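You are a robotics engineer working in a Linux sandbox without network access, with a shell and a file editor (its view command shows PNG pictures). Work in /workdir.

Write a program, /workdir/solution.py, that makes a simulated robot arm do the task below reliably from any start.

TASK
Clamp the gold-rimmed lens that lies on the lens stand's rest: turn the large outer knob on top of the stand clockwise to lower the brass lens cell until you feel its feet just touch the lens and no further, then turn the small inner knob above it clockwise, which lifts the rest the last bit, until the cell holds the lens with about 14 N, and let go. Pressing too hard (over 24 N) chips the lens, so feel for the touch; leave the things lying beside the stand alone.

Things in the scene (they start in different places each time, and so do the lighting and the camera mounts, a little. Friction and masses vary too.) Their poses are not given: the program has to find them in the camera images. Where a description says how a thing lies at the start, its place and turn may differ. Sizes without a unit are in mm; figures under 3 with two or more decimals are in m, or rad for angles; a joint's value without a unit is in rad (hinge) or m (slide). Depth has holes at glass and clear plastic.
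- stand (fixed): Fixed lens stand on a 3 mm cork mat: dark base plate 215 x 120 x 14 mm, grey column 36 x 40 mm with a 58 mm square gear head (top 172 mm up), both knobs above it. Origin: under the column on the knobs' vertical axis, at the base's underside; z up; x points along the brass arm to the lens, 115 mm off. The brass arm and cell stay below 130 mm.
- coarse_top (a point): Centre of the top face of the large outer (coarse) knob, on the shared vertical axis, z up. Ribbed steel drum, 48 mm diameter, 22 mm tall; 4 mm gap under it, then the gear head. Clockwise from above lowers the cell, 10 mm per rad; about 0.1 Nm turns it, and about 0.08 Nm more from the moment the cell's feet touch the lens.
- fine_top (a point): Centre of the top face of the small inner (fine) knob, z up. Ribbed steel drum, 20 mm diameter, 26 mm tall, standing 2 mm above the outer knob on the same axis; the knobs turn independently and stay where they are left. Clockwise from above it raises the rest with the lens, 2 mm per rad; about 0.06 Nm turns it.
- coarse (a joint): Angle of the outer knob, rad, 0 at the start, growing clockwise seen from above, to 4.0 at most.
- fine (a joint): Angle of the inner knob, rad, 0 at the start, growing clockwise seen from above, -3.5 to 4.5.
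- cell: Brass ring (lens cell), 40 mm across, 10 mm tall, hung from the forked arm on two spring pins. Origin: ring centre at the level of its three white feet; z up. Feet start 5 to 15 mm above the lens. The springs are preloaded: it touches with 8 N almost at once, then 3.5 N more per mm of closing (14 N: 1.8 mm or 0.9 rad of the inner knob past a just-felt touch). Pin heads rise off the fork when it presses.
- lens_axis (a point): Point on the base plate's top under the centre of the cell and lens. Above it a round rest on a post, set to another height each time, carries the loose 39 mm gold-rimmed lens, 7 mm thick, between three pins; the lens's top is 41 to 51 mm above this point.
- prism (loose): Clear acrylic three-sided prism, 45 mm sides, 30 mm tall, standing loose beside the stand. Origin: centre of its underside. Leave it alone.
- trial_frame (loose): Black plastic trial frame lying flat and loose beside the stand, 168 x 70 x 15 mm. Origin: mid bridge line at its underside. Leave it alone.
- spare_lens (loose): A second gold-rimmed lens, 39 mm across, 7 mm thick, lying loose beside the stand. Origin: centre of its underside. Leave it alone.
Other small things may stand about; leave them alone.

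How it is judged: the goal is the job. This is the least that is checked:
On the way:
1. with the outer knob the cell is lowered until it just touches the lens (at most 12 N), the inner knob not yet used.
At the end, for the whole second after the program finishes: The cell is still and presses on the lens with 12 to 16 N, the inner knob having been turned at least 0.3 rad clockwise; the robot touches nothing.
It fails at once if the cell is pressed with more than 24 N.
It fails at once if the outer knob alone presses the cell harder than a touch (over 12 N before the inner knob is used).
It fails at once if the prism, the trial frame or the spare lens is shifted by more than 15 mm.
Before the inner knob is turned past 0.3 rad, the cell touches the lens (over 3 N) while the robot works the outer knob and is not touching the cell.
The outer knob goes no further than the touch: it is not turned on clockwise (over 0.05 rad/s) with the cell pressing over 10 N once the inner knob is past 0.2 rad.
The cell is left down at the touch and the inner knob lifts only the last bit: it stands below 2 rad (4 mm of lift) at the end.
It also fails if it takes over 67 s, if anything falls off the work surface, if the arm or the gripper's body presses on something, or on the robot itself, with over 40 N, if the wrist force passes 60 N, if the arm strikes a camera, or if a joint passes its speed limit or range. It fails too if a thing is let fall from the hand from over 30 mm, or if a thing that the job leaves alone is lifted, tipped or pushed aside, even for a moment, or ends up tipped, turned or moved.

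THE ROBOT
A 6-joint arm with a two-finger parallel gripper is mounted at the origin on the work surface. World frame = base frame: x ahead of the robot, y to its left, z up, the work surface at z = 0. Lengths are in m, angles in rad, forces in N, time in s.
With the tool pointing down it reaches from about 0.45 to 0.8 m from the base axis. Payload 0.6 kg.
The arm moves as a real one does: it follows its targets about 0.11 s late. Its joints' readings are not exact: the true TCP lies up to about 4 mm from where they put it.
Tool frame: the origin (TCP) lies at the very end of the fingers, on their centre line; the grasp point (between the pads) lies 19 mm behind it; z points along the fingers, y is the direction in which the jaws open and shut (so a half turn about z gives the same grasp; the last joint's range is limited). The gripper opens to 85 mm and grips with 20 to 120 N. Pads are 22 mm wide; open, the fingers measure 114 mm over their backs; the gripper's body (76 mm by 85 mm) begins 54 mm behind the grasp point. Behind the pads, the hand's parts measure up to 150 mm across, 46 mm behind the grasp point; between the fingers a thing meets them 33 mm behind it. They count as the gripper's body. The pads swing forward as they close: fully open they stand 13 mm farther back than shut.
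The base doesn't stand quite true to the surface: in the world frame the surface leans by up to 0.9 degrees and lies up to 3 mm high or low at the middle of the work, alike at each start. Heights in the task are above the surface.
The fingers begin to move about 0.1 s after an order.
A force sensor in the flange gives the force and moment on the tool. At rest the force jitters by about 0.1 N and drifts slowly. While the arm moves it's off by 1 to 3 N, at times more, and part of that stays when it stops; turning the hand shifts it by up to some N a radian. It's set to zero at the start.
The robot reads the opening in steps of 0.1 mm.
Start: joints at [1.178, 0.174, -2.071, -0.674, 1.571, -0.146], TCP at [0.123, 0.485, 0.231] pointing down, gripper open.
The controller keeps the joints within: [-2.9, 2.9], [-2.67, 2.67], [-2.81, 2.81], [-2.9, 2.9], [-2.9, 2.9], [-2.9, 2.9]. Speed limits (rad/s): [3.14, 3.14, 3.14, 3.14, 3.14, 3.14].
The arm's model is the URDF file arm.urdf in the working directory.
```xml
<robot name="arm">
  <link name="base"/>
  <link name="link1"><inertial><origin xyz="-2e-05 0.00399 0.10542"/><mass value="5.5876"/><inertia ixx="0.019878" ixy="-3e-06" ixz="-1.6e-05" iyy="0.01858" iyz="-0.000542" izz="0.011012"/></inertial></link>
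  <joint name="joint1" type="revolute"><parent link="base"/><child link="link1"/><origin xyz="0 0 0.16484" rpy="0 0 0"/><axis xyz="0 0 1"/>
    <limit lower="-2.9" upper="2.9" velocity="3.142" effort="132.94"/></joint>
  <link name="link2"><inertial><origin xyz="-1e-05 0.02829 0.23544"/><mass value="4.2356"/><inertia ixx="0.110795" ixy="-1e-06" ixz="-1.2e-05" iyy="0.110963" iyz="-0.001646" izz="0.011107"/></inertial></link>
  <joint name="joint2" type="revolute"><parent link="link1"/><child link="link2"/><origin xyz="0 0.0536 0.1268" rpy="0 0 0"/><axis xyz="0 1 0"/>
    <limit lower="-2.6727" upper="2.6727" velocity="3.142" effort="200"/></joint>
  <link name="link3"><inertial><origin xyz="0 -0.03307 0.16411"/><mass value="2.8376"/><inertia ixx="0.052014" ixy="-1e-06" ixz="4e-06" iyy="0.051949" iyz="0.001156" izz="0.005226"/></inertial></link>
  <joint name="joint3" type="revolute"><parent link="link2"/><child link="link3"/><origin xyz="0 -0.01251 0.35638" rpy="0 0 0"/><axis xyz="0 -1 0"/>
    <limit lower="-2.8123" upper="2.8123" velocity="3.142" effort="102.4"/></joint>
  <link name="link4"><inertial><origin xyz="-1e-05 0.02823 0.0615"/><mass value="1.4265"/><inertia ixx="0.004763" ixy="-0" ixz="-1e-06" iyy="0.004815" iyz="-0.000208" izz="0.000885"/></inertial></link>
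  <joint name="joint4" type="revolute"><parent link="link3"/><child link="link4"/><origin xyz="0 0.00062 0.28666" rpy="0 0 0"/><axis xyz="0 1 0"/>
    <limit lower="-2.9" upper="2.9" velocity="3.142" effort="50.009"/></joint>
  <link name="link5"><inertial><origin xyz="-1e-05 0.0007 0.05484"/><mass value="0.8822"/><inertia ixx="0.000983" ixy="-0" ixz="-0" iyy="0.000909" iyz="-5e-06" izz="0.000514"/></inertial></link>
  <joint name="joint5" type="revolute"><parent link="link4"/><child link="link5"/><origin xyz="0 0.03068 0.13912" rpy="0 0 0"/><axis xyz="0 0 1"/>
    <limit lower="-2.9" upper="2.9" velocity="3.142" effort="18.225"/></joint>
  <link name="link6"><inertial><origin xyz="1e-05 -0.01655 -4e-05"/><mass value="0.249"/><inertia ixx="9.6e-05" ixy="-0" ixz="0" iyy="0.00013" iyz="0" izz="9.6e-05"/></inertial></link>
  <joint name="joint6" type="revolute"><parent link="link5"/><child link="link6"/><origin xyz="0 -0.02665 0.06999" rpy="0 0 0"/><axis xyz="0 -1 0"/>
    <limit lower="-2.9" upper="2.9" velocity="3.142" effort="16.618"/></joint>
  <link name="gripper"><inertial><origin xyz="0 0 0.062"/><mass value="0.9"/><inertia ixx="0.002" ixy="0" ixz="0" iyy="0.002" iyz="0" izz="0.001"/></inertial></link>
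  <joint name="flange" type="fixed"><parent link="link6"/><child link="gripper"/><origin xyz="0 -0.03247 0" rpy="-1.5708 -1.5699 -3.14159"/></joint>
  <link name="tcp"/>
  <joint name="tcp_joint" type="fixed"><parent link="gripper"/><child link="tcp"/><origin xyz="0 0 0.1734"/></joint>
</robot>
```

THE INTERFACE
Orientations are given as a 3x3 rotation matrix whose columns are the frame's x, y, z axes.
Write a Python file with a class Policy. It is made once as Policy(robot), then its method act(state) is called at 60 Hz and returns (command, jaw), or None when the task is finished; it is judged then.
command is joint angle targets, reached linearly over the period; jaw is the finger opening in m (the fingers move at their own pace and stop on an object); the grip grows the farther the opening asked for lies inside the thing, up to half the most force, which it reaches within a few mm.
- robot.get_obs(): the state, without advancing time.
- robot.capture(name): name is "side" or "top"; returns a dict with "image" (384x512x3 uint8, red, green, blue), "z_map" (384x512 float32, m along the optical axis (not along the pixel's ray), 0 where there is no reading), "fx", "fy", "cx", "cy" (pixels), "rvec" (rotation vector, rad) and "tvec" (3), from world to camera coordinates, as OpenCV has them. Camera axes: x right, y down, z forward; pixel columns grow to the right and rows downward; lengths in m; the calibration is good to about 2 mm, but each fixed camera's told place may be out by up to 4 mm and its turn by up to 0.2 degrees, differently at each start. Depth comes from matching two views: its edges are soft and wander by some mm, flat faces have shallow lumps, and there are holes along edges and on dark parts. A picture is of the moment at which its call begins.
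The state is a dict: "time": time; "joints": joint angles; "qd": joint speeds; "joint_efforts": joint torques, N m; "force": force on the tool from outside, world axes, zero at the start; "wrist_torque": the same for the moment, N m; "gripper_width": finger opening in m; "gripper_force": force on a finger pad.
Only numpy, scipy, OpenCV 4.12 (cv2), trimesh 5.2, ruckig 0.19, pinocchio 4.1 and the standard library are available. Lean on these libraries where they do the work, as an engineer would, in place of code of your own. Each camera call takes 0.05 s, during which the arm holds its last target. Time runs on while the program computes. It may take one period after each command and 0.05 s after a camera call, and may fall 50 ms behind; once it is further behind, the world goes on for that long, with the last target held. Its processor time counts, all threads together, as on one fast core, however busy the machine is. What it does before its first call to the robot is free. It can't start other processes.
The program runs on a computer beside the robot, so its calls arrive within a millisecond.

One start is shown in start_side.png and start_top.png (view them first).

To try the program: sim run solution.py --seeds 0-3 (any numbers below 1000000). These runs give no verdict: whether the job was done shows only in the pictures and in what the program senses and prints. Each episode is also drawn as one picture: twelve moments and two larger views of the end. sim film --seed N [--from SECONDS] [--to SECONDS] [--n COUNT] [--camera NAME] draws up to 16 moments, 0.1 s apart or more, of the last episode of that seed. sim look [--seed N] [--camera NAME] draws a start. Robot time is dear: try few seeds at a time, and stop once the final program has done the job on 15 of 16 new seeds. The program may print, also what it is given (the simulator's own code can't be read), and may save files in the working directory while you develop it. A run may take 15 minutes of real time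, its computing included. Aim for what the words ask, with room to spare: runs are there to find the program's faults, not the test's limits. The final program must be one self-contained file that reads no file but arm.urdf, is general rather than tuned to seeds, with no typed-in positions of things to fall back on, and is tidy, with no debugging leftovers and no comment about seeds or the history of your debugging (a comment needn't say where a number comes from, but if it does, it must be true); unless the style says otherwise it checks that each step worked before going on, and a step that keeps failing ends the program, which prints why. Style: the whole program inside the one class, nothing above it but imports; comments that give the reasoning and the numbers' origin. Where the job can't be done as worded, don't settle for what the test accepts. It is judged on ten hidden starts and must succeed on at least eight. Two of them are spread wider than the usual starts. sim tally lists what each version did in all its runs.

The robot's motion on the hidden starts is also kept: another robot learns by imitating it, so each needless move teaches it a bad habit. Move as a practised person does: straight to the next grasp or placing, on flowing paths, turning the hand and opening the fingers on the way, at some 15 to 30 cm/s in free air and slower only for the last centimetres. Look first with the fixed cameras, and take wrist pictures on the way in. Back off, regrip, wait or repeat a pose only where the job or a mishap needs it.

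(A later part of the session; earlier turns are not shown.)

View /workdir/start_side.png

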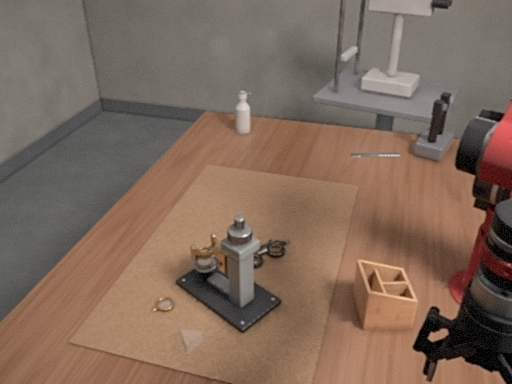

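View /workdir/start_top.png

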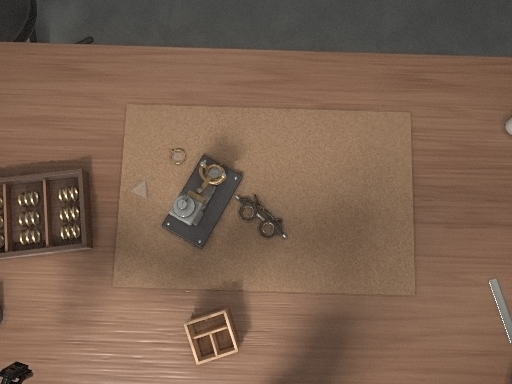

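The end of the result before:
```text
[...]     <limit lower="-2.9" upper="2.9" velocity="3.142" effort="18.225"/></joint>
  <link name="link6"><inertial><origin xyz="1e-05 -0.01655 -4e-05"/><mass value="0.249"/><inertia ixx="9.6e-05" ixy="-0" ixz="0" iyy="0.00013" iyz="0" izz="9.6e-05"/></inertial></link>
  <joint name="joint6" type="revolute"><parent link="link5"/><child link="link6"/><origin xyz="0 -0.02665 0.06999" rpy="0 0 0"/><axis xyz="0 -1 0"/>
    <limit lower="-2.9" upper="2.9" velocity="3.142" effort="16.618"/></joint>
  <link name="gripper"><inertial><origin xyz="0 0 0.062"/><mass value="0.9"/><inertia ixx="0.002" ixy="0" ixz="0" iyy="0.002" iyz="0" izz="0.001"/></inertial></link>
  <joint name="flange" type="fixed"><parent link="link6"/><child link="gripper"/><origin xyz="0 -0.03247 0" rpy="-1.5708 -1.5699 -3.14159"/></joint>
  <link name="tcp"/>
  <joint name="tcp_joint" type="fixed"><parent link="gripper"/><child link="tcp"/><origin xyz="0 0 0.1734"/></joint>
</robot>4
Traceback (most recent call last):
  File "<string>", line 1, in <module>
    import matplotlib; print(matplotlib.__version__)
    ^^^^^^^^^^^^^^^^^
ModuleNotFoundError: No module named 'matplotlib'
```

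```bash
cd /workdir; ls pics; for c in run look film tally; do sim $c --help; done; python3 -c "import cv2,scipy,pinocchio,ruckig;print('ok')"
```

```text
usage: sim run [-h] [--seeds SEEDS] [--film] program

positional arguments:
  program

options:
  -h, --help     show this help message and exit
  --seeds SEEDS
  --film
usage: sim look [-h] [--seed SEED] [--camera CAMERA]

options:
  -h, --help       show this help message and exit
  --seed SEED
  --camera CAMERA
usage: sim film [-h] [--seed SEED] [--from START] [--to STOP] [--n N]
                [--camera CAMERA]

options:
  -h, --help       show this help message and exit
  --seed SEED
  --from START
  --to STOP
  --n N
  --camera CAMERA
usage: sim tally [-h] [program]

positional arguments:
  program

options:
  -h, --help  show this help message and exit
ok
```

```bash
cd /workdir; mkdir -p data; cat > grab.py <<'E'
import numpy as np, pickle, os, glob
class Policy:
    def __init__(s, robot):
        s.r=robot
    def act(s, st):
        d={'top':[s.r.capture('top') for _ in range(3)],'side':[s.r.capture('side') for _ in range(3)],'st':st}
        n=len(glob.glob('/workdir/data/c*.pkl'))
        pickle.dump(d,open('/workdir/data/c%02d_%d.pkl'%(n,os.getpid()),'wb'))
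        print(st)
        return None
E
time sim run grab.py --seeds 0-11 | tail -40; ls data pics
```

```text
    {'time': 0.0, 'joints': array([ 1.17773032,  0.17370254, -2.08003313, -0.66857359,  1.57079947,
           -0.1461755 ]), 'qd': array([-0.00066654,  0.00209826,  0.00025928, -0.0016583 , -0.00075833,
            0.00079127]), 'joint_efforts': array([-1.41925969e-01, -2.44648903e+01,  1.57181828e+01, -4.65075969e+00,
            4.71940266e-04,  2.26934408e-03]), 'force': array([0., 0., 0.]), 'wrist_torque': array([ 0.00163566, -0.00884985,  0.0061023 ]), 'gripper_force': 0.0, 'gripper_width': 0.08544600000000001}
seed 7: ran (1.6 s)
  peaks (forces smoothed over 0.04 s; joint_speed as a share of its limit): {'wrist_N': 0.05, 'joint_speed': 0.0}
  printed:
    {'time': 0.0, 'joints': array([ 1.17773827,  0.17372984, -2.08003775, -0.66860569,  1.57083498,
           -0.1462223 ]), 'qd': array([-2.78673207e-04, -1.56219707e-04,  2.02309315e-04,  2.45975463e-05,
            2.38537648e-03, -1.64403474e-03]), 'joint_efforts': array([-1.40463404e-01, -2.44591042e+01,  1.57140231e+01, -4.64586544e+00,
           -8.37188418e-03, -7.16246175e-03]), 'force': array([0., 0., 0.]), 'wrist_torque': array([ 0.01042888, -0.00363507, -0.00962903]), 'gripper_force': 0.0, 'gripper_width': 0.08544600000000001}
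seed 8: ran (1.6 s)
  peaks (forces smoothed over 0.04 s; joint_speed as a share of its limit): {'wrist_N': 0.05, 'joint_speed': 0.0}
  printed:
    {'time': 0.0, 'joints': array([ 1.17775533,  0.17371492, -2.08007179, -0.66854961,  1.57084984,
           -0.14616872]), 'qd': array([-0.00013337,  0.00062646,  0.00018759, -0.00018449,  0.00017273,
            0.00060389]), 'joint_efforts': array([-1.41234762e-01, -2.44690174e+01,  1.57097522e+01, -4.64602132e+00,
           -9.66476778e-03, -1.82931704e-03]), 'force': array([0., 0., 0.]), 'wrist_torque': array([-0.00991393,  0.00347207,  0.00210528]), 'gripper_force': 0.0, 'gripper_width': 0.08544600000000001}
seed 9: ran (1.6 s)
  peaks (forces smoothed over 0.04 s; joint_speed as a share of its limit): {'wrist_N': 0.05, 'joint_speed': 0.0}
  printed:
    {'time': 0.0, 'joints': array([ 1.17778143,  0.17369759, -2.07999862, -0.66852311,  1.57080056,
           -0.1461862 ]), 'qd': array([-0.00114158, -0.00112499, -0.00074769, -0.00039355,  0.00058529,
           -0.00137058]), 'joint_efforts': array([-1.43712005e-01, -2.44615456e+01,  1.57187134e+01, -4.66017685e+00,
           -9.48211903e-03,  6.70312778e-03]), 'force': array([0., 0., 0.]), 'wrist_torque': array([ 0.00214402, -0.00531295, -0.00502715]), 'gripper_force': 0.0, 'gripper_width': 0.08544600000000001}
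seed 10: ran (1.6 s)
  peaks (forces smoothed over 0.04 s; joint_speed as a share of its limit): {'wrist_N': 0.05, 'joint_speed': 0.0}
  printed:
    {'time': 0.0, 'joints': array([ 1.17775368,  0.17375075, -2.08003264, -0.66854859,  1.57084101,
           -0.14621856]), 'qd': array([ 1.69913115e-03,  5.50111665e-04,  1.75513967e-03, -1.14321521e-03,
            8.00805273e-04,  6.82903537e-05]), 'joint_efforts': array([-1.43560853e-01, -2.44664593e+01,  1.57135180e+01, -4.65097184e+00,
            2.15587443e-03,  1.81649688e-04]), 'force': array([0., 0., 0.]), 'wrist_torque': array([-0.00930973,  0.00599405,  0.00511412]), 'gripper_force': 0.0, 'gripper_width': 0.08544600000000001}
seed 11: ran (1.6 s)
  peaks (forces smoothed over 0.04 s; joint_speed as a share of its limit): {'wrist_N': 0.05, 'joint_speed': 0.0}
  printed:
    {'time': 0.0, 'joints': array([ 1.17778018,  0.17372083, -2.08006317, -0.66861914,  1.57084155,
           -0.14617099]), 'qd': array([ 0.00193973, -0.00098533, -0.00238384, -0.00252961, -0.0002885 ,
           -0.00068311]), 'joint_efforts': array([-1.44047159e-01, -2.44667276e+01,  1.57104036e+01, -4.64654729e+00,
           -2.39376383e-03, -1.08763318e-02]), 'force': array([0., 0., 0.]), 'wrist_torque': array([ 0.00609186, -0.01125921, -0.01005552]), 'gripper_force': 0.0, 'gripper_width': 0.08544600000000001}
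12 run
data:
c00_967.pkl
c01_966.pkl
c02_968.pkl
c03_965.pkl
c04_2013.pkl
c05_2016.pkl
c06_2022.pkl
c07_2019.pkl
c08_3061.pkl
c09_3064.pkl
c10_3067.pkl
c11_3070.pkl

pics:

real	0m34.756s
user	0m0.060s
sys	0m0.015s
```

```bash
cd /workdir; ls -R pics . | head -40; cat > v.py <<'E'
import pickle,glob,numpy as np,cv2
fs=sorted(glob.glob('data/c*.pkl'))
for cam in['top','side']:
    ims=[pickle.load(open(f,'rb'))[cam][0]['image'][...,::-1] for f in fs]
    cv2.imwrite(f'all_{cam}.png',np.vstack([np.hstack(ims[i:i+4]) for i in(0,4,8)]))
d=pickle.load(open(fs[0],'rb'))
for cam in['top','side']:
    c=d[cam][0];R=cv2.Rodrigues(np.array(c['rvec']))[0]
    print(cam,c['fx'],c['fy'],c['cx'],c['cy'],-R.T@c['tvec'],R)
    print(np.std(d[cam][0]['z_map']-d[cam][1]['z_map']),np.median(abs(d[cam][0]['z_map']-d[cam][1]['z_map'])))
E
python3 v.py
```

View /workdir/all_top.png

View /workdir/all_side.png

```text
.:
arm.urdf
data
grab.py
pics
start_side.png
start_top.png

./data:
c00_967.pkl
c01_966.pkl
c02_968.pkl
c03_965.pkl
c04_2013.pkl
c05_2016.pkl
c06_2022.pkl
c07_2019.pkl
c08_3061.pkl
c09_3064.pkl
c10_3067.pkl
c11_3070.pkl

./pics:

pics:
top 499.39176092368757 499.39176092368757 256.4510322710252 186.40104531738714 [0.3525581  0.02463925 1.29935783] [[ 0.02299942 -0.99965144 -0.01296249]
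 [-0.98643184 -0.02058325 -0.16287589]
 [ 0.16255231  0.01653267 -0.98656141]]
0.18343106 0.002825737
side 502.13749649948886 502.13749649948886 252.96220519986264 192.41286624454912 [0.22227618 0.95004388 0.77053597] [[-0.94256595 -0.33384284  0.0108806 ]
 [-0.18212324  0.48635133 -0.85457212]
 [ 0.28000099 -0.80747219 -0.51921874]]
0.3338725 0.003568232
```

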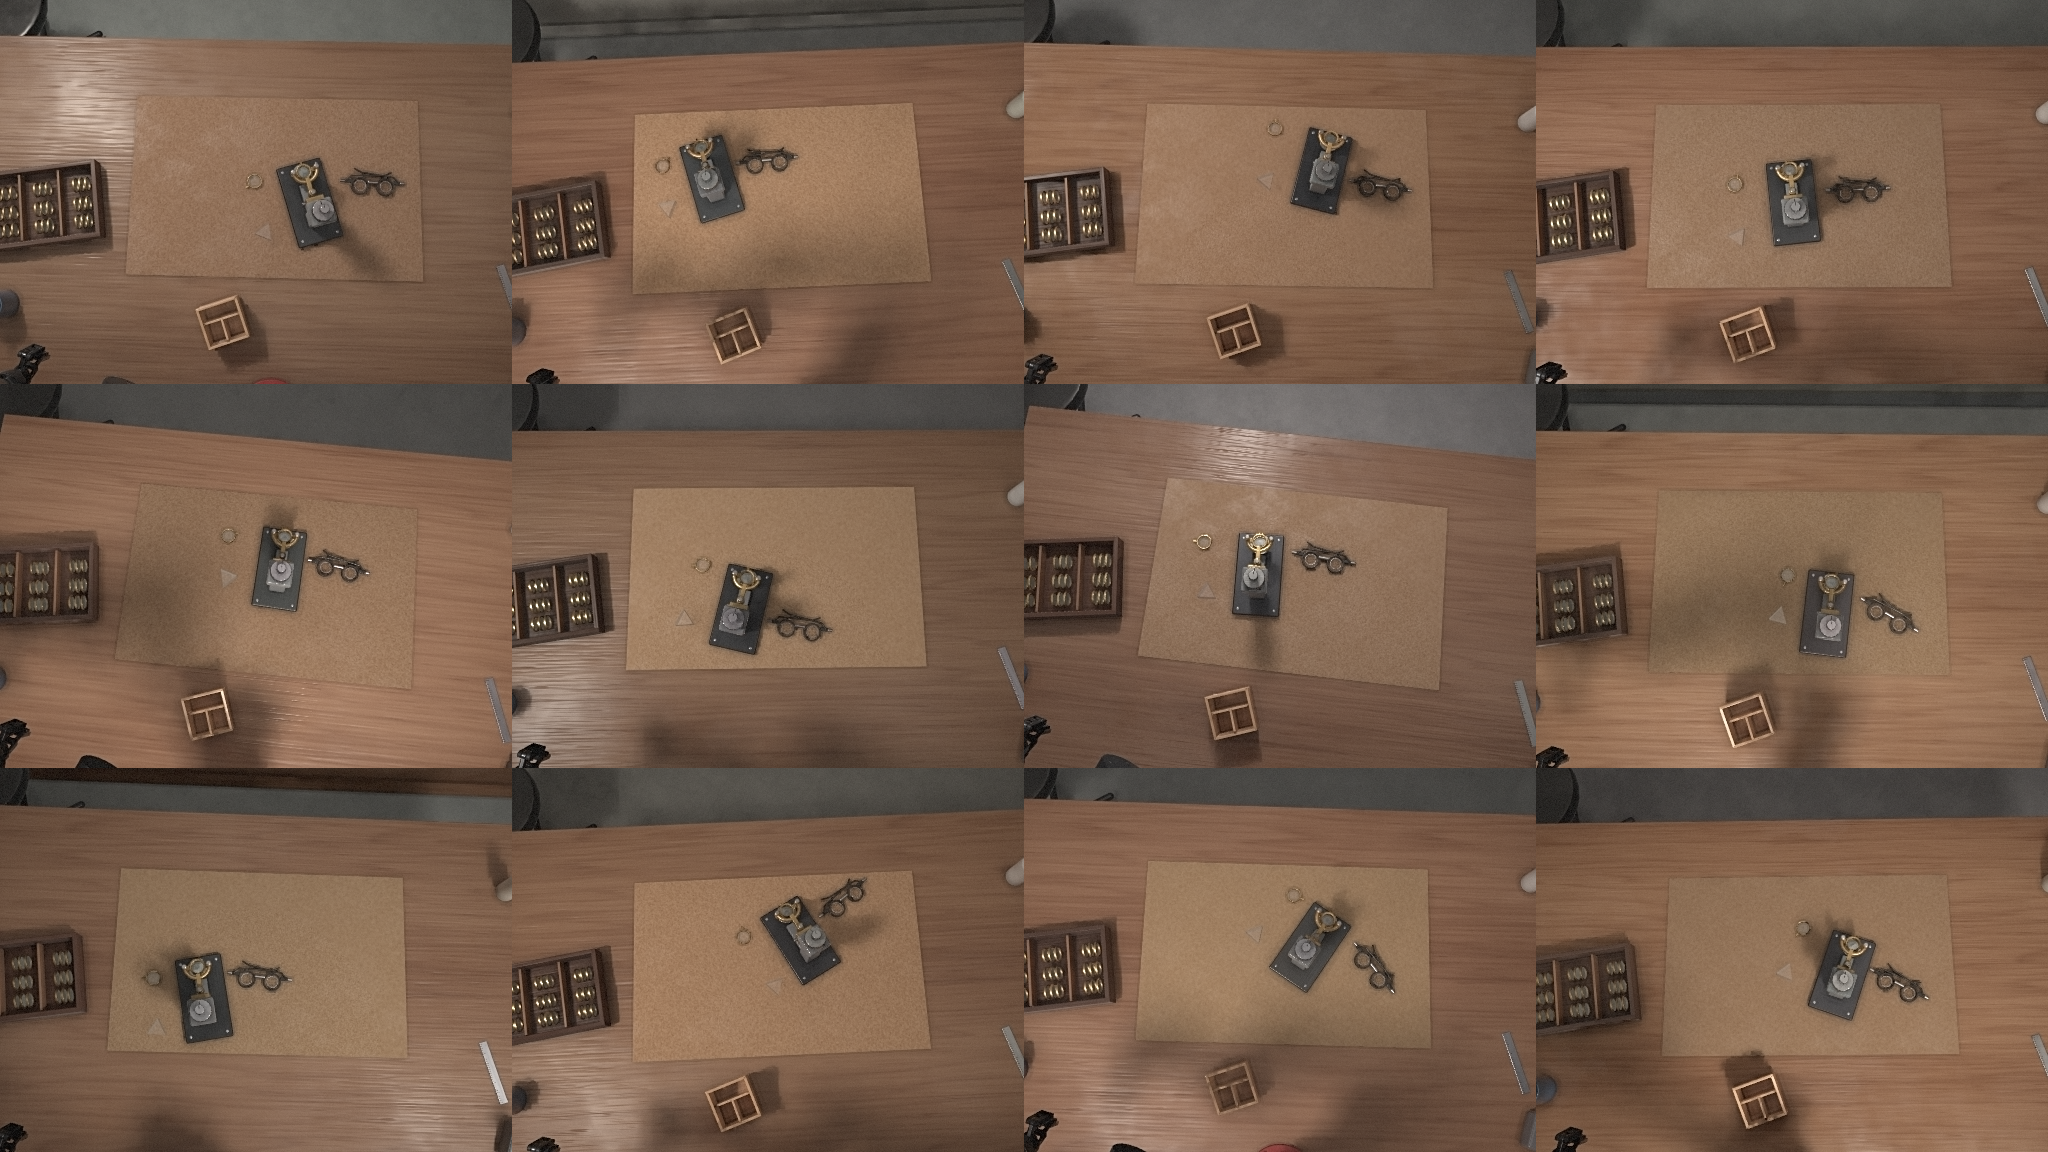

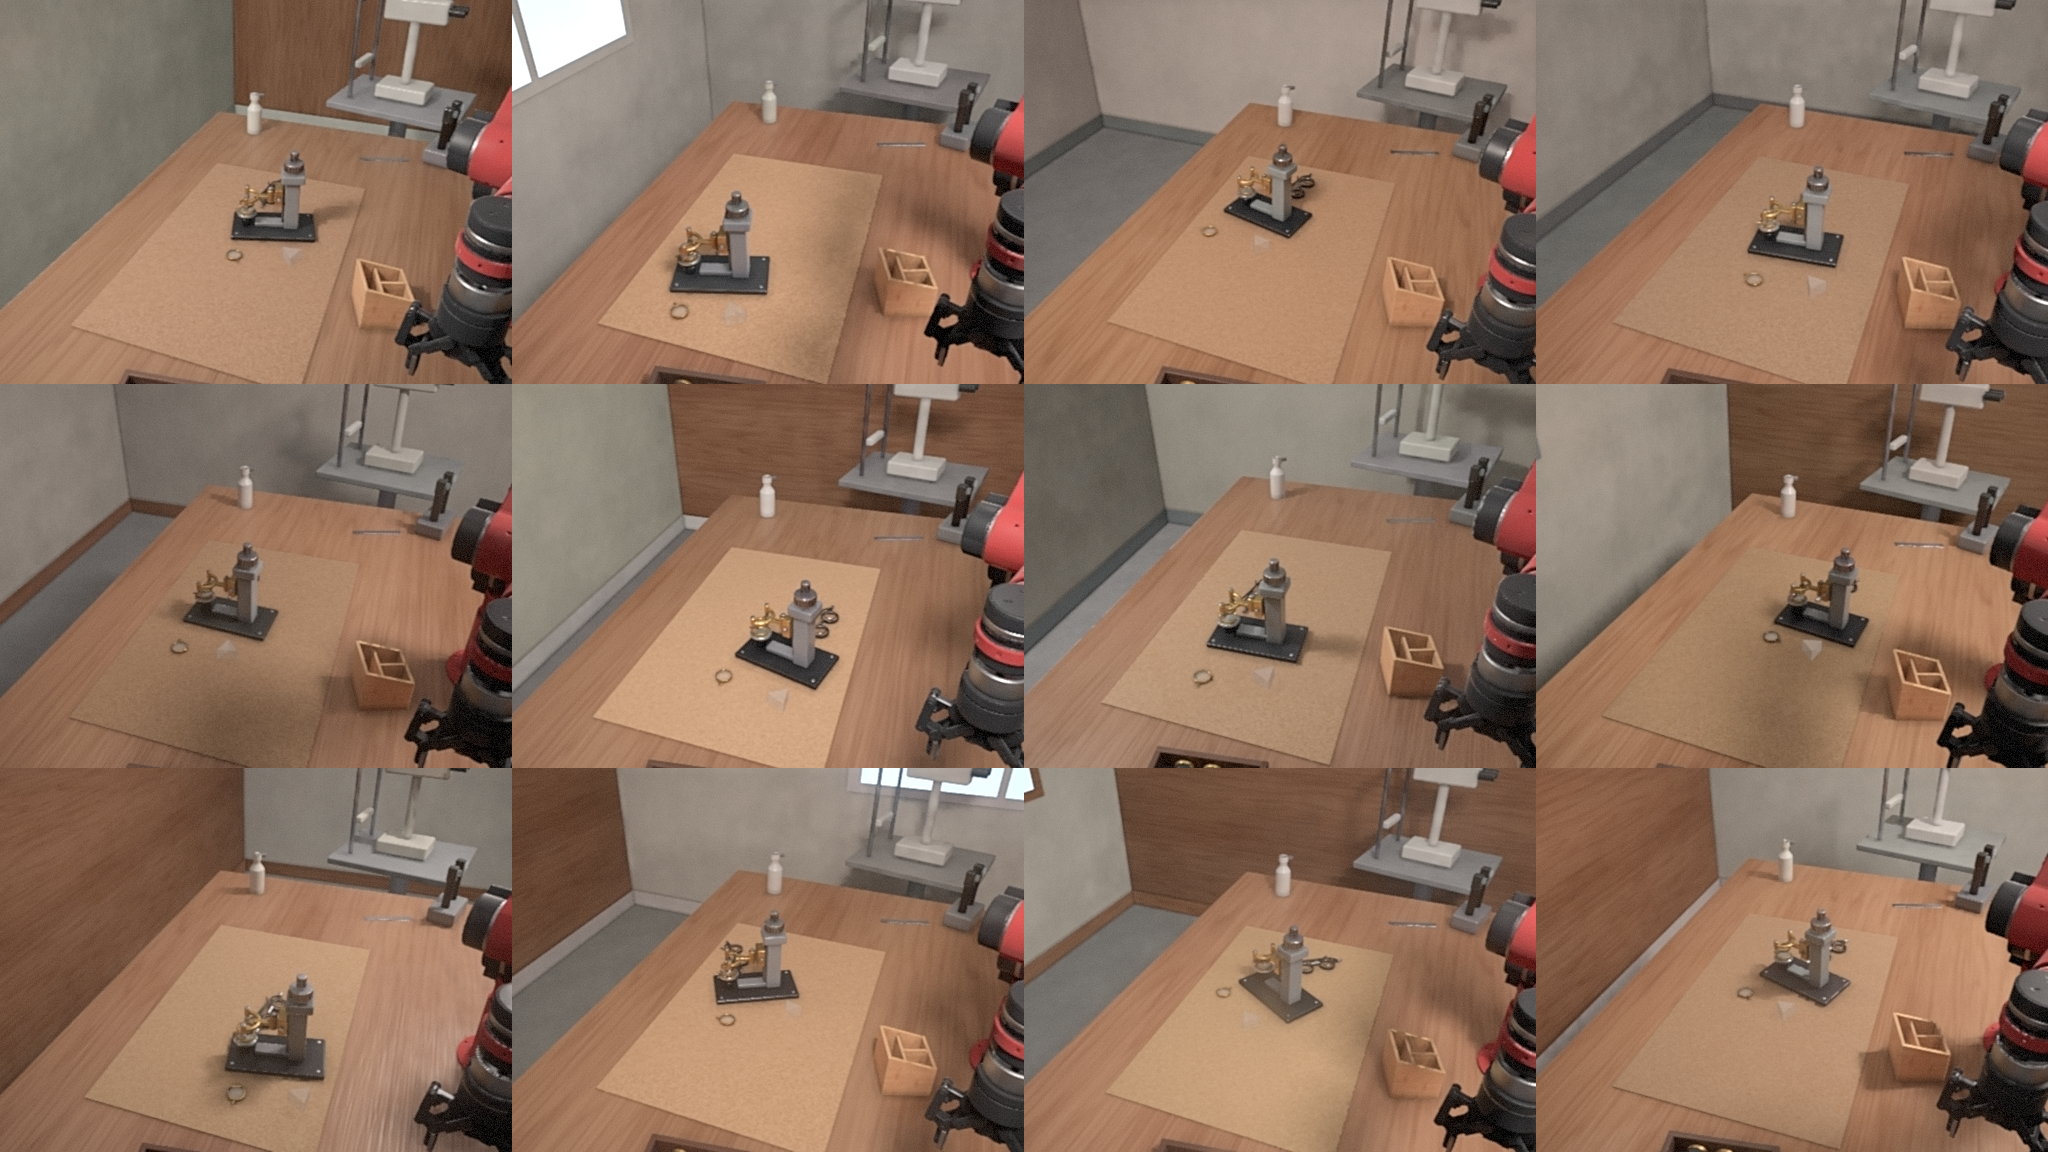

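```bash
cd /workdir; cat > v2.py <<'E'
import pickle,glob,numpy as np,cv2
fs=sorted(glob.glob('data/c*.pkl'))
def cloud(c):
    z=c['z_map'];v,u=np.mgrid[:384,:512]
    P=np.stack([(u-c['cx'])/c['fx']*z,(v-c['cy'])/c['fy']*z,z],-1)
    R=cv2.Rodrigues(np.array(c['rvec']))[0]
    return (P-c['tvec'])@R, z>0
rows=[]
for f in fs[:6]:
    d=pickle.load(open(f,'rb'))
    P,ok=cloud(d['top'][0])
    m=ok&(P[...,0]>.38)&(P[...,0]<.85)&(abs(P[...,1])<.35)&(P[...,2]>.16)&(P[...,2]<.26)
    c0=np.median(P[m],0);print(c0,m.sum())
    row=[]
    for cam in('top','side'):
        c=d[cam][0];P,ok=cloud(c)
        uv=cv2.projectPoints(c0[None],np.array(c['rvec']),np.array(c['tvec']),np.array([[c['fx'],0,c['cx']],[0,c['fy'],c['cy']],[0,0,1]]),None)[0].ravel().astype(int)
        s=np.s_[uv[1]-25:uv[1]+25,uv[0]-25:uv[0]+25]
        row.append(cv2.resize(c['image'][s][...,::-1],(300,300),interpolation=cv2.INTER_CUBIC))
        h=cv2.applyColorMap(np.clip((P[...,2][s]-.14)/.1*255,0,255).astype(np.uint8),cv2.COLORMAP_JET);h[~ok[s]]=0
        row.append(cv2.resize(h,(300,300),interpolation=cv2.INTER_NEAREST))
    a=np.zeros((300,300,3),np.uint8);b=a.copy()
    for cam,col in(('top',(0,255,0)),('side',(0,0,255))):
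      for c in d[cam]:
        P,ok=cloud(c);Q=P[ok]-c0;Q=Q[(abs(Q)<.05).all(1)]
        for q in Q:
            a[int(150-q[2]*2990),int(150+q[0]*2990)]=col
            b[int(150-q[2]*2990),int(150+q[1]*2990)]=col
    rows.append(np.hstack(row+[a,b]))
cv2.imwrite('o.png',np.vstack(rows))
E
python3 v2.py
```

View /workdir/o.png

```text
[ 0.4807747  -0.09938828  0.19884708] 549
[0.56713345 0.16153871 0.19875695] 553
[ 0.58636619 -0.07847698  0.19541   ] 521
[0.4966758  0.00924854 0.20047975] 632
[ 0.55137209 -0.01775485  0.19502763] 539
[0.43591699 0.09702862 0.19731586] 568
```

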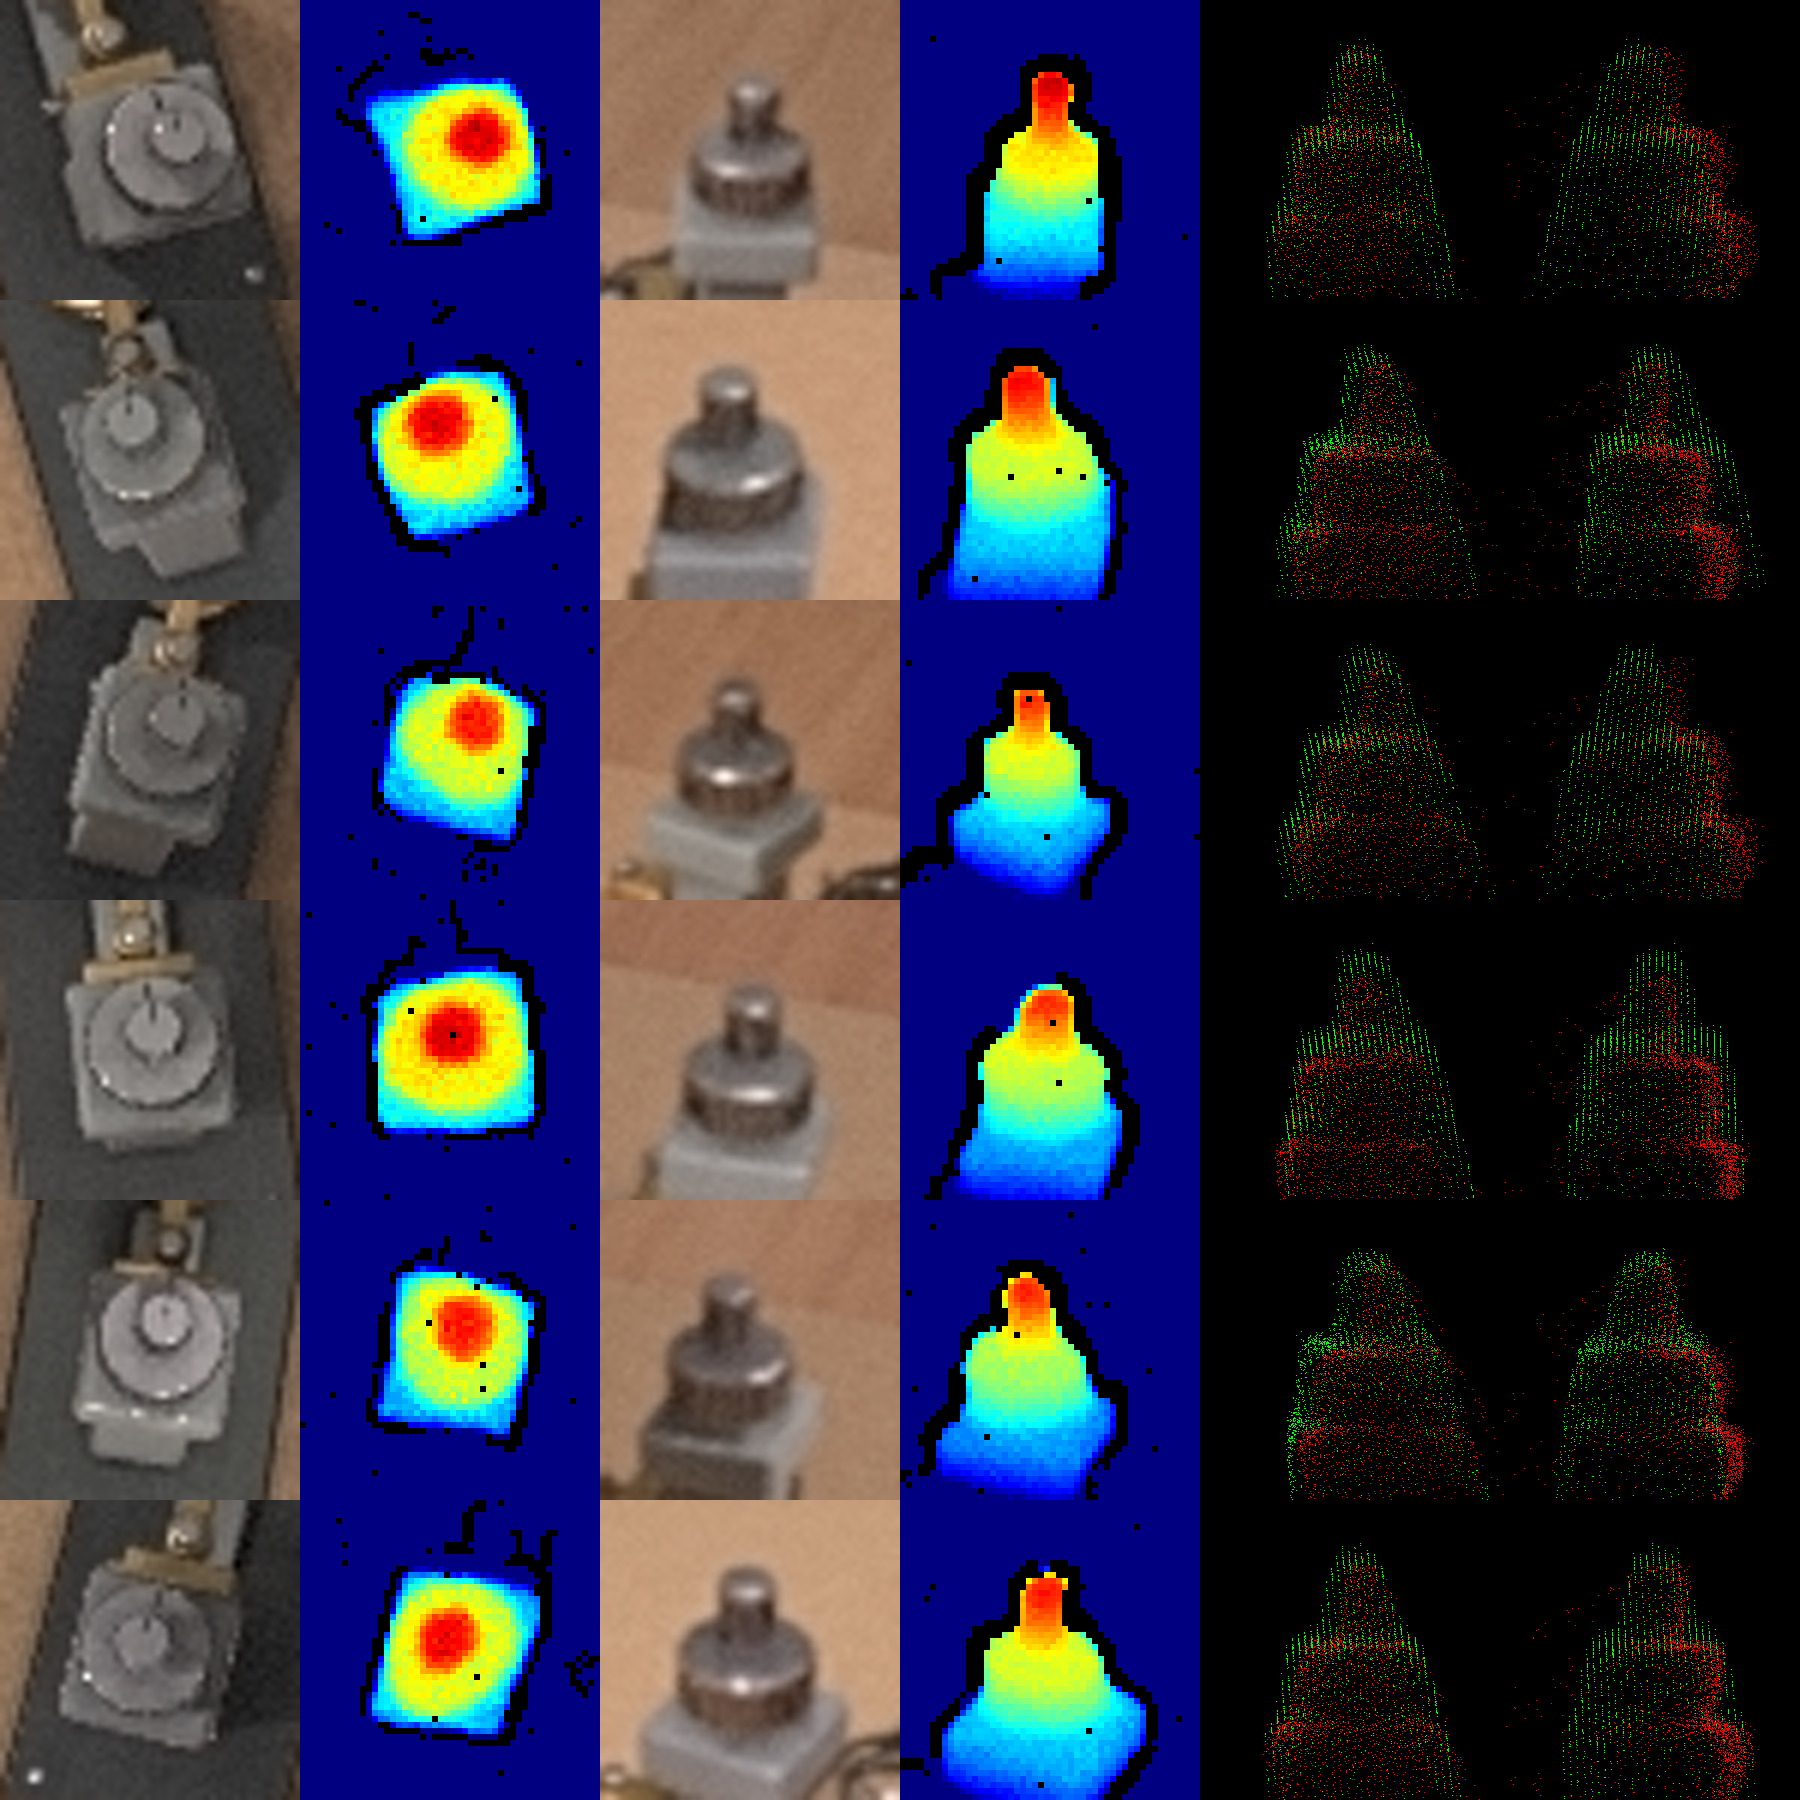

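```bash
cd /workdir; cat > p.py <<'E'
import pickle,glob,numpy as np,cv2,time
from scipy.optimize import least_squares
np.set_printoptions(precision=1,suppress=True,linewidth=200)
fs=sorted(glob.glob('data/c*.pkl'))
def cloud(c):
    z=c['z_map'];v,u=np.mgrid[:384,:512]
    P=np.stack([(u-c['cx'])/c['fx']*z,(v-c['cy'])/c['fy']*z,z],-1)
    R=cv2.Rodrigues(np.array(c['rvec']))[0]
    return (P-c['tvec'])@R, z>0
def plane(Q,c):
    Q=Q[(np.hypot(*(Q[:,:2]-c[:2]).T)<.2)&(abs(Q[:,2])<.025)]
    A=np.c_[Q[:,:2]-c[:2],np.ones(len(Q))];k=np.ones(len(Q),bool)
    for t in(.008,.005,.004,.004):
        w=np.linalg.lstsq(A[k],Q[k,2],rcond=None)[0];k=abs(A@w-Q[:,2])<t
    return w
def sdf(c,Q):
    r=np.hypot(*(Q[:,:2]-c[:2]).T);z=Q[:,2]-c[2]
    def cyl(R,top):
        a,b=r-R,z-top
        return np.hypot(np.maximum(a,0),np.maximum(b,0))+np.minimum(np.maximum(a,b),0)
    return np.minimum(cyl(.024,0),cyl(.01,.028))
for f in fs:
    d=pickle.load(open(f,'rb'))
    P,ok=cloud(d['top'][0])
    m=ok&(P[...,0]>.38)&(P[...,0]<.85)&(abs(P[...,1])<.35)&(P[...,2]>.215)&(P[...,2]<.26)
    c0=np.median(P[m],0);c0[2]=.201
    out=[]
    for cam in('top','side'):
      for i in (0,1):
        P,ok=cloud(d[cam][i]);Q=P[ok];w=plane(Q,c0)
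        K=Q[(np.hypot(*(Q[:,:2]-c0[:2]).T)<.035)&(Q[:,2]>w[2]+.182)]
        s=least_squares(sdf,c0,args=(K,),loss='soft_l1',f_scale=.002,x_scale=.001)
        if i==0: print(cam,'%.2f %.2f'%tuple(np.degrees(w[:2])),'zpl %.1f'%(w[2]*1e3+198),s.x*1e3,'%.1f'%(np.std(s.fun)*1e3),end=' | ')
        out.append(s.x*1e3)
    print(out[0]-out[2],out[0]-out[1],out[2]-out[3])
E
python3 p.py
```

```text
top 0.12 0.19 zpl 202.9 [ 485.6 -106.3  202.8] 2.0 | side 0.19 -0.03 zpl 203.9 [ 483.2 -101.   204.1] 3.2 | [ 2.4 -5.2 -1.4] [ 1.4 -1.6 -0.4] [0.  0.4 0.9]
top -0.01 0.38 zpl 200.8 [575.2 165.1 201.7] 1.9 | side -0.33 0.24 zpl 197.3 [578.7 155.6 197.9] 1.6 | [-3.4  9.5  3.8] [0.3 0.  0.7] [-0.1 -1.2  1.3]
top 0.01 0.26 zpl 197.9 [594.9 -83.1 197.9] 2.0 | side 0.05 0.11 zpl 198.8 [596.5 -78.  198.3] 2.4 | [-1.6 -5.1 -0.4] [-1.3  0.7 -0.6] [-1.8  1.6  0.3]
top 0.10 0.34 zpl 203.8 [502.6  11.  203.5] 2.0 | side -0.15 0.06 zpl 195.7 [502.2   7.9 196.3] 2.2 | [0.4 3.2 7.2] [-0.3 -0.7 -0.2] [ 1.3  0.9 -0.6]
top -0.07 0.40 zpl 197.6 [558.3 -19.9 197.4] 2.1 | side -0.01 0.44 zpl 195.9 [563.7 -18.5 193.8] 2.3 | [-5.5 -1.5  3.6] [-0.9 -1.   0.2] [-0.5  0.8 -0.1]
top 0.26 0.21 zpl 198.4 [439.1  99.8 199.9] 2.0 | side 0.29 0.45 zpl 197.7 [439.5  96.4 198.4] 2.0 | [-0.4  3.4  1.6] [ 1.  -0.4  0.7] [-0.6 -0.2  0.3]
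top -0.09 0.24 zpl 198.6 [526.4  98.  198.5] 2.0 | side -0.12 0.27 zpl 203.6 [528.9 101.6 203.8] 1.6 | [-2.5 -3.5 -5.3] [-0.8 -1.8 -0.3] [-0.3 -0.2  0.2]
top 0.45 0.04 zpl 197.8 [435.2 -67.9 197.4] 1.9 | side 0.68 0.02 zpl 201.8 [440.2 -64.3 199.3] 2.2 | [-5.  -3.6 -2. ] [-0.2  1.8  0.1] [ 0.   0.5 -0.8]
top 0.41 0.30 zpl 204.1 [426.9 131.6 203.2] 1.9 | side 0.39 0.20 zpl 203.9 [424.1 130.7 203.9] 1.9 | [ 2.8  0.9 -0.7] [ 0.8  0.5 -0.5] [-0.6 -0.6  0.6]
top -0.27 0.27 zpl 201.6 [594.9 -83.2 200.1] 1.9 | side 0.29 0.52 zpl 192.5 [593.2 -82.8 189.8] 2.7 | [ 1.7 -0.5 10.3] [0.7 0.2 0.3] [-0.  -0.1 -0. ]
top -0.20 0.28 zpl 200.1 [548.8 -42.5 199.2] 2.0 | side -0.40 0.45 zpl 196.4 [549.4 -38.7 196.3] 2.1 | [-0.5 -3.8  2.9] [-0.1  1.4 -0.1] [ 0.5  0.2 -0.4]
top -0.11 0.14 zpl 201.4 [490.4 -73.9 202.3] 2.0 | side 0.16 0.15 zpl 203.9 [498.9 -72.2 201.5] 1.9 | [-8.5 -1.7  0.7] [ 0.9  0.2 -0.5] [ 0.2 -0.5  1.2]
```

```bash
cd /workdir; cat > exp1.py <<'E'
import numpy as np, cv2, pickle, os, time
import pinocchio as pin
from scipy.optimize import least_squares
from scipy.spatial.transform import Rotation
DT=1/60
def cloud(c):
    z=c['z_map'];v,u=np.mgrid[:384,:512]
    P=np.stack([(u-c['cx'])/c['fx']*z,(v-c['cy'])/c['fy']*z,z],-1)
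    R=cv2.Rodrigues(np.array(c['rvec']))[0]
    return ((P-c['tvec'])@R)[z>0]
def sdf(c,Q):
    r=np.hypot(*(Q[:,:2]-c[:2]).T);z=Q[:,2]-c[2]
    def cyl(R,top):
        a,b=r-R,z-top
        return np.hypot(np.maximum(a,0),np.maximum(b,0))+np.minimum(np.maximum(a,b),0)
    return np.minimum(cyl(.024,0),cyl(.01,.028))
class Policy:
    def __init__(s,robot):
        s.r=robot;s.m=pin.buildModelFromUrdf('arm.urdf');s.d=s.m.createData();s.f=s.m.getFrameId('tcp')
        s.g=s.run();s.log=[];s.ph='init'
    def fk(s,q):
        pin.framesForwardKinematics(s.m,s.d,q);return s.d.oMf[s.f].copy()
    def ik(s,p,yaw):
        R=Rotation.from_euler('z',yaw).as_matrix()@np.diag([1,-1,-1.]);q=s.q.copy()
        for _ in range(20):
            T=s.fk(q);e=np.r_[p-T.translation,pin.log3(R@T.rotation.T)]
            if abs(e).max()<1e-7:break
            q+=np.linalg.solve(pin.computeFrameJacobian(s.m,s.d,q,s.f,pin.LOCAL_WORLD_ALIGNED),e)
        return q
    def act(s,st):
        s.st=st
        try: next(s.g)
        except StopIteration:
            pickle.dump(s.log,open('/workdir/data/e_%d.pkl'%round(s.c[0]*1e4),'wb'));print(s.c);return None
        s.q=s.ik(s.p,s.yaw);T=s.fk(st['joints'])
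        s.log.append(dict(st,ph=s.ph,p=s.p.copy(),yaw=s.yaw,jaw=s.jaw,q=s.q,pm=T.translation.copy(),ym=np.arctan2(T.rotation[1,0],T.rotation[0,0])))
        return s.q,s.jaw
    def adm(s,g=.0003):
        s.p[:2]+=np.clip(g*(s.st['force']-s.f0)[:2],-.008,.008)*DT
    def run(s):
        T_,S_=cloud(s.r.capture('top')),cloud(s.r.capture('side'))
        P=T_;c0=np.median(P[(P[:,0]>.35)&(P[:,0]<.85)&(abs(P[:,1])<.35)&(P[:,2]>.215)&(P[:,2]<.26)],0);c0[2]=.201
        s.c=c=np.mean([least_squares(sdf,c0,args=(Q[(np.hypot(*(Q[:,:2]-c0[:2]).T)<.035)&(Q[:,2]>.183)],),loss='soft_l1',f_scale=.002,x_scale=.001).x for Q in(T_,S_)],0)
        c[2]=(2*c[2]+.201)/3
        s.q=s.st['joints'].copy();T=s.fk(s.q);p0=T.translation.copy();y0=np.arctan2(T.rotation[1,0],T.rotation[0,0])
        a0,a1=np.arctan2(p0[1],p0[0]),np.arctan2(c[1],c[0]);r0,r1=np.hypot(*p0[:2]),np.hypot(*c[:2])
        sm=lambda u:(lambda u:u**3*(10-15*u+6*u*u))(np.clip(u,0,1))
        print('yaw0',y0)
        s.ph='go';s.jaw=.075
        for t in np.arange(0,4.2,DT):
            u=sm(t/3.2);a=a0+(a1-a0)*u;r=r0+(r1-r0)*u
            s.p=np.array([r*np.cos(a),r*np.sin(a),p0[2]+(c[2]+.06-p0[2])*sm(t/1.5)-.075*sm((t-2.6)/1.5)]);s.yaw=y0+(a1-a0+.5)*u
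            yield
        s.ph='settle';F=[]
        for i in range(30): F.append(s.st['force']);yield
        s.f0=np.mean(F[-10:],0)
        s.ph='close'
        for i in range(200):
            s.jaw=max(s.jaw-.012*DT,.040);s.adm();yield
        s.ph='id'
        for ax in(0,1):
          for d in(1,-1,-1,1):
            s.p[ax]+=d*.0004
            for i in range(25):yield
        s.ph='turn';y=s.yaw;tz=[]
        while y-s.yaw<1.65:
            s.yaw-=.15*DT;s.adm();tz.append(s.st['wrist_torque'][2]);yield
            if y-s.yaw>.4 and np.mean(tz[-6:])-np.mean(tz[-70:-25])>.045:break
        print('turned',y-s.yaw)
        s.ph='stop'
        for i in range(30):s.adm();yield
        s.ph='open';s.jaw=.06
        for i in range(30):yield
        s.ph='up';z=s.p[2]
        for t in np.arange(0,1,DT):s.p[2]=z+.025*sm(t/.8);yield
        s.ph='close2';s.jaw=.03
        for i in range(30):yield
        s.f0=s.st['force']
        for i in range(100):
            s.jaw=max(s.jaw-.012*DT,.012);s.adm();yield
        s.ph='fine'
        for i in range(120):s.yaw-=.35*DT;s.adm();yield
        for i in range(30):s.adm();yield
        s.ph='open2';s.jaw=.05
        for i in range(30):yield
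        z=s.p[2]
        for t in np.arange(0,1,DT):s.p[2]=z+.05*sm(t/.8);yield
E
cat > plot.py <<'E'
import pickle,sys,numpy as np,cv2
def plot(L,out='o.png',t0=0,t1=99,W=1700,H=170):
    L=[l for l in L if t0<=l['time']<=t1]
    A=lambda k:np.array([l[k] for l in L]);t=A('time')
    ref=A('p')[len(L)//2]
    rows=[('F',A('force')),('Tz, eff6',np.c_[A('wrist_torque')[:,2],A('joint_efforts')[:,5]]),('Txy',A('wrist_torque')[:,:2]),('p-ref xy, pm-ref xy',np.clip(np.c_[A('p')[:,:2]-ref[:2],A('pm')[:,:2]-ref[:2]]*1e3,-8,8)),('pm-p',np.clip((A('pm')-A('p'))*1e3,-3,3)),('yaw',np.c_[np.unwrap(A('yaw'))]),('ym-yaw',np.c_[np.clip((A('ym')-A('yaw')+np.pi)%(2*np.pi)-np.pi,-.1,.1)]),('jaw,width,gf',np.c_[A('jaw')*1e3,A('gripper_width')*1e3,A('gripper_force')])]
    im=np.full((H*len(rows)+20,W+70,3),255,np.uint8);cols=[(0,0,220),(0,150,0),(220,0,0),(0,160,220)]
    X=lambda t_:(65+(t_-t[0])/(t[-1]-t[0])*W).astype(int)
    for s in np.arange(np.ceil(t[0]),t[-1]):
        x=int(X(np.array(s)));cv2.line(im,(x,0),(x,H*len(rows)),(225,)*3);cv2.putText(im,'%d'%s,(x,H*len(rows)+15),0,.45,(0,0,0))
    for i,(n,Y) in enumerate(rows):
        lo,hi=Y.min(),Y.max()+1e-9;Yp=lambda y:(i*H+H-8-(y-lo)/(hi-lo)*(H-16)).astype(int)
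        for v in np.linspace(lo,hi,5):
            y=int(Yp(np.array(v)));cv2.line(im,(65,y),(W+65,y),(225,)*3);cv2.putText(im,'%.3f'%v,(0,y+4),0,.42,(0,0,0))
        for j in range(Y.shape[1]):cv2.polylines(im,[np.c_[X(t),Yp(Y[:,j])].astype(np.int32)],False,cols[j],1,cv2.LINE_AA)
        cv2.putText(im,n,(70,i*H+20),0,.5,(0,0,0));cv2.line(im,(0,i*H),(W+65,i*H),(0,0,0))
    ph=A('ph')
    for k in np.nonzero(ph[1:]!=ph[:-1])[0]+1:
        x=int(X(t[k:k+1])[0]);cv2.line(im,(x,0),(x,H*len(rows)),(200,120,200));cv2.putText(im,ph[k],(x,35+12*(k%3)),0,.45,(150,0,150))
    cv2.imwrite(out,im)
if __name__=='__main__':
    plot(pickle.load(open(sys.argv[1],'rb')),'o.png',*map(float,sys.argv[2:]))
E
time sim run exp1.py --seeds 0; ls data/e_* pics; python3 plot.py data/e_*
```

View /workdir/o.png

```text
seed 0: ran (27.17 s)
  peaks (forces smoothed over 0.04 s; joint_speed as a share of its limit): {'wrist_N': 18.33, 'joint_speed': 0.24}
  printed:
    yaw0 1.3230972362273914
    turned 0.9350000000000004
    [0.50236001 0.00902204 0.20015291]
seed 0 drawn, picture: /workdir/pics/film_13_0.png
1 run
data/e_5024.pkl

pics:
film_13_0.png

real	0m58.391s
user	0m0.063s
sys	0m0.020s
```

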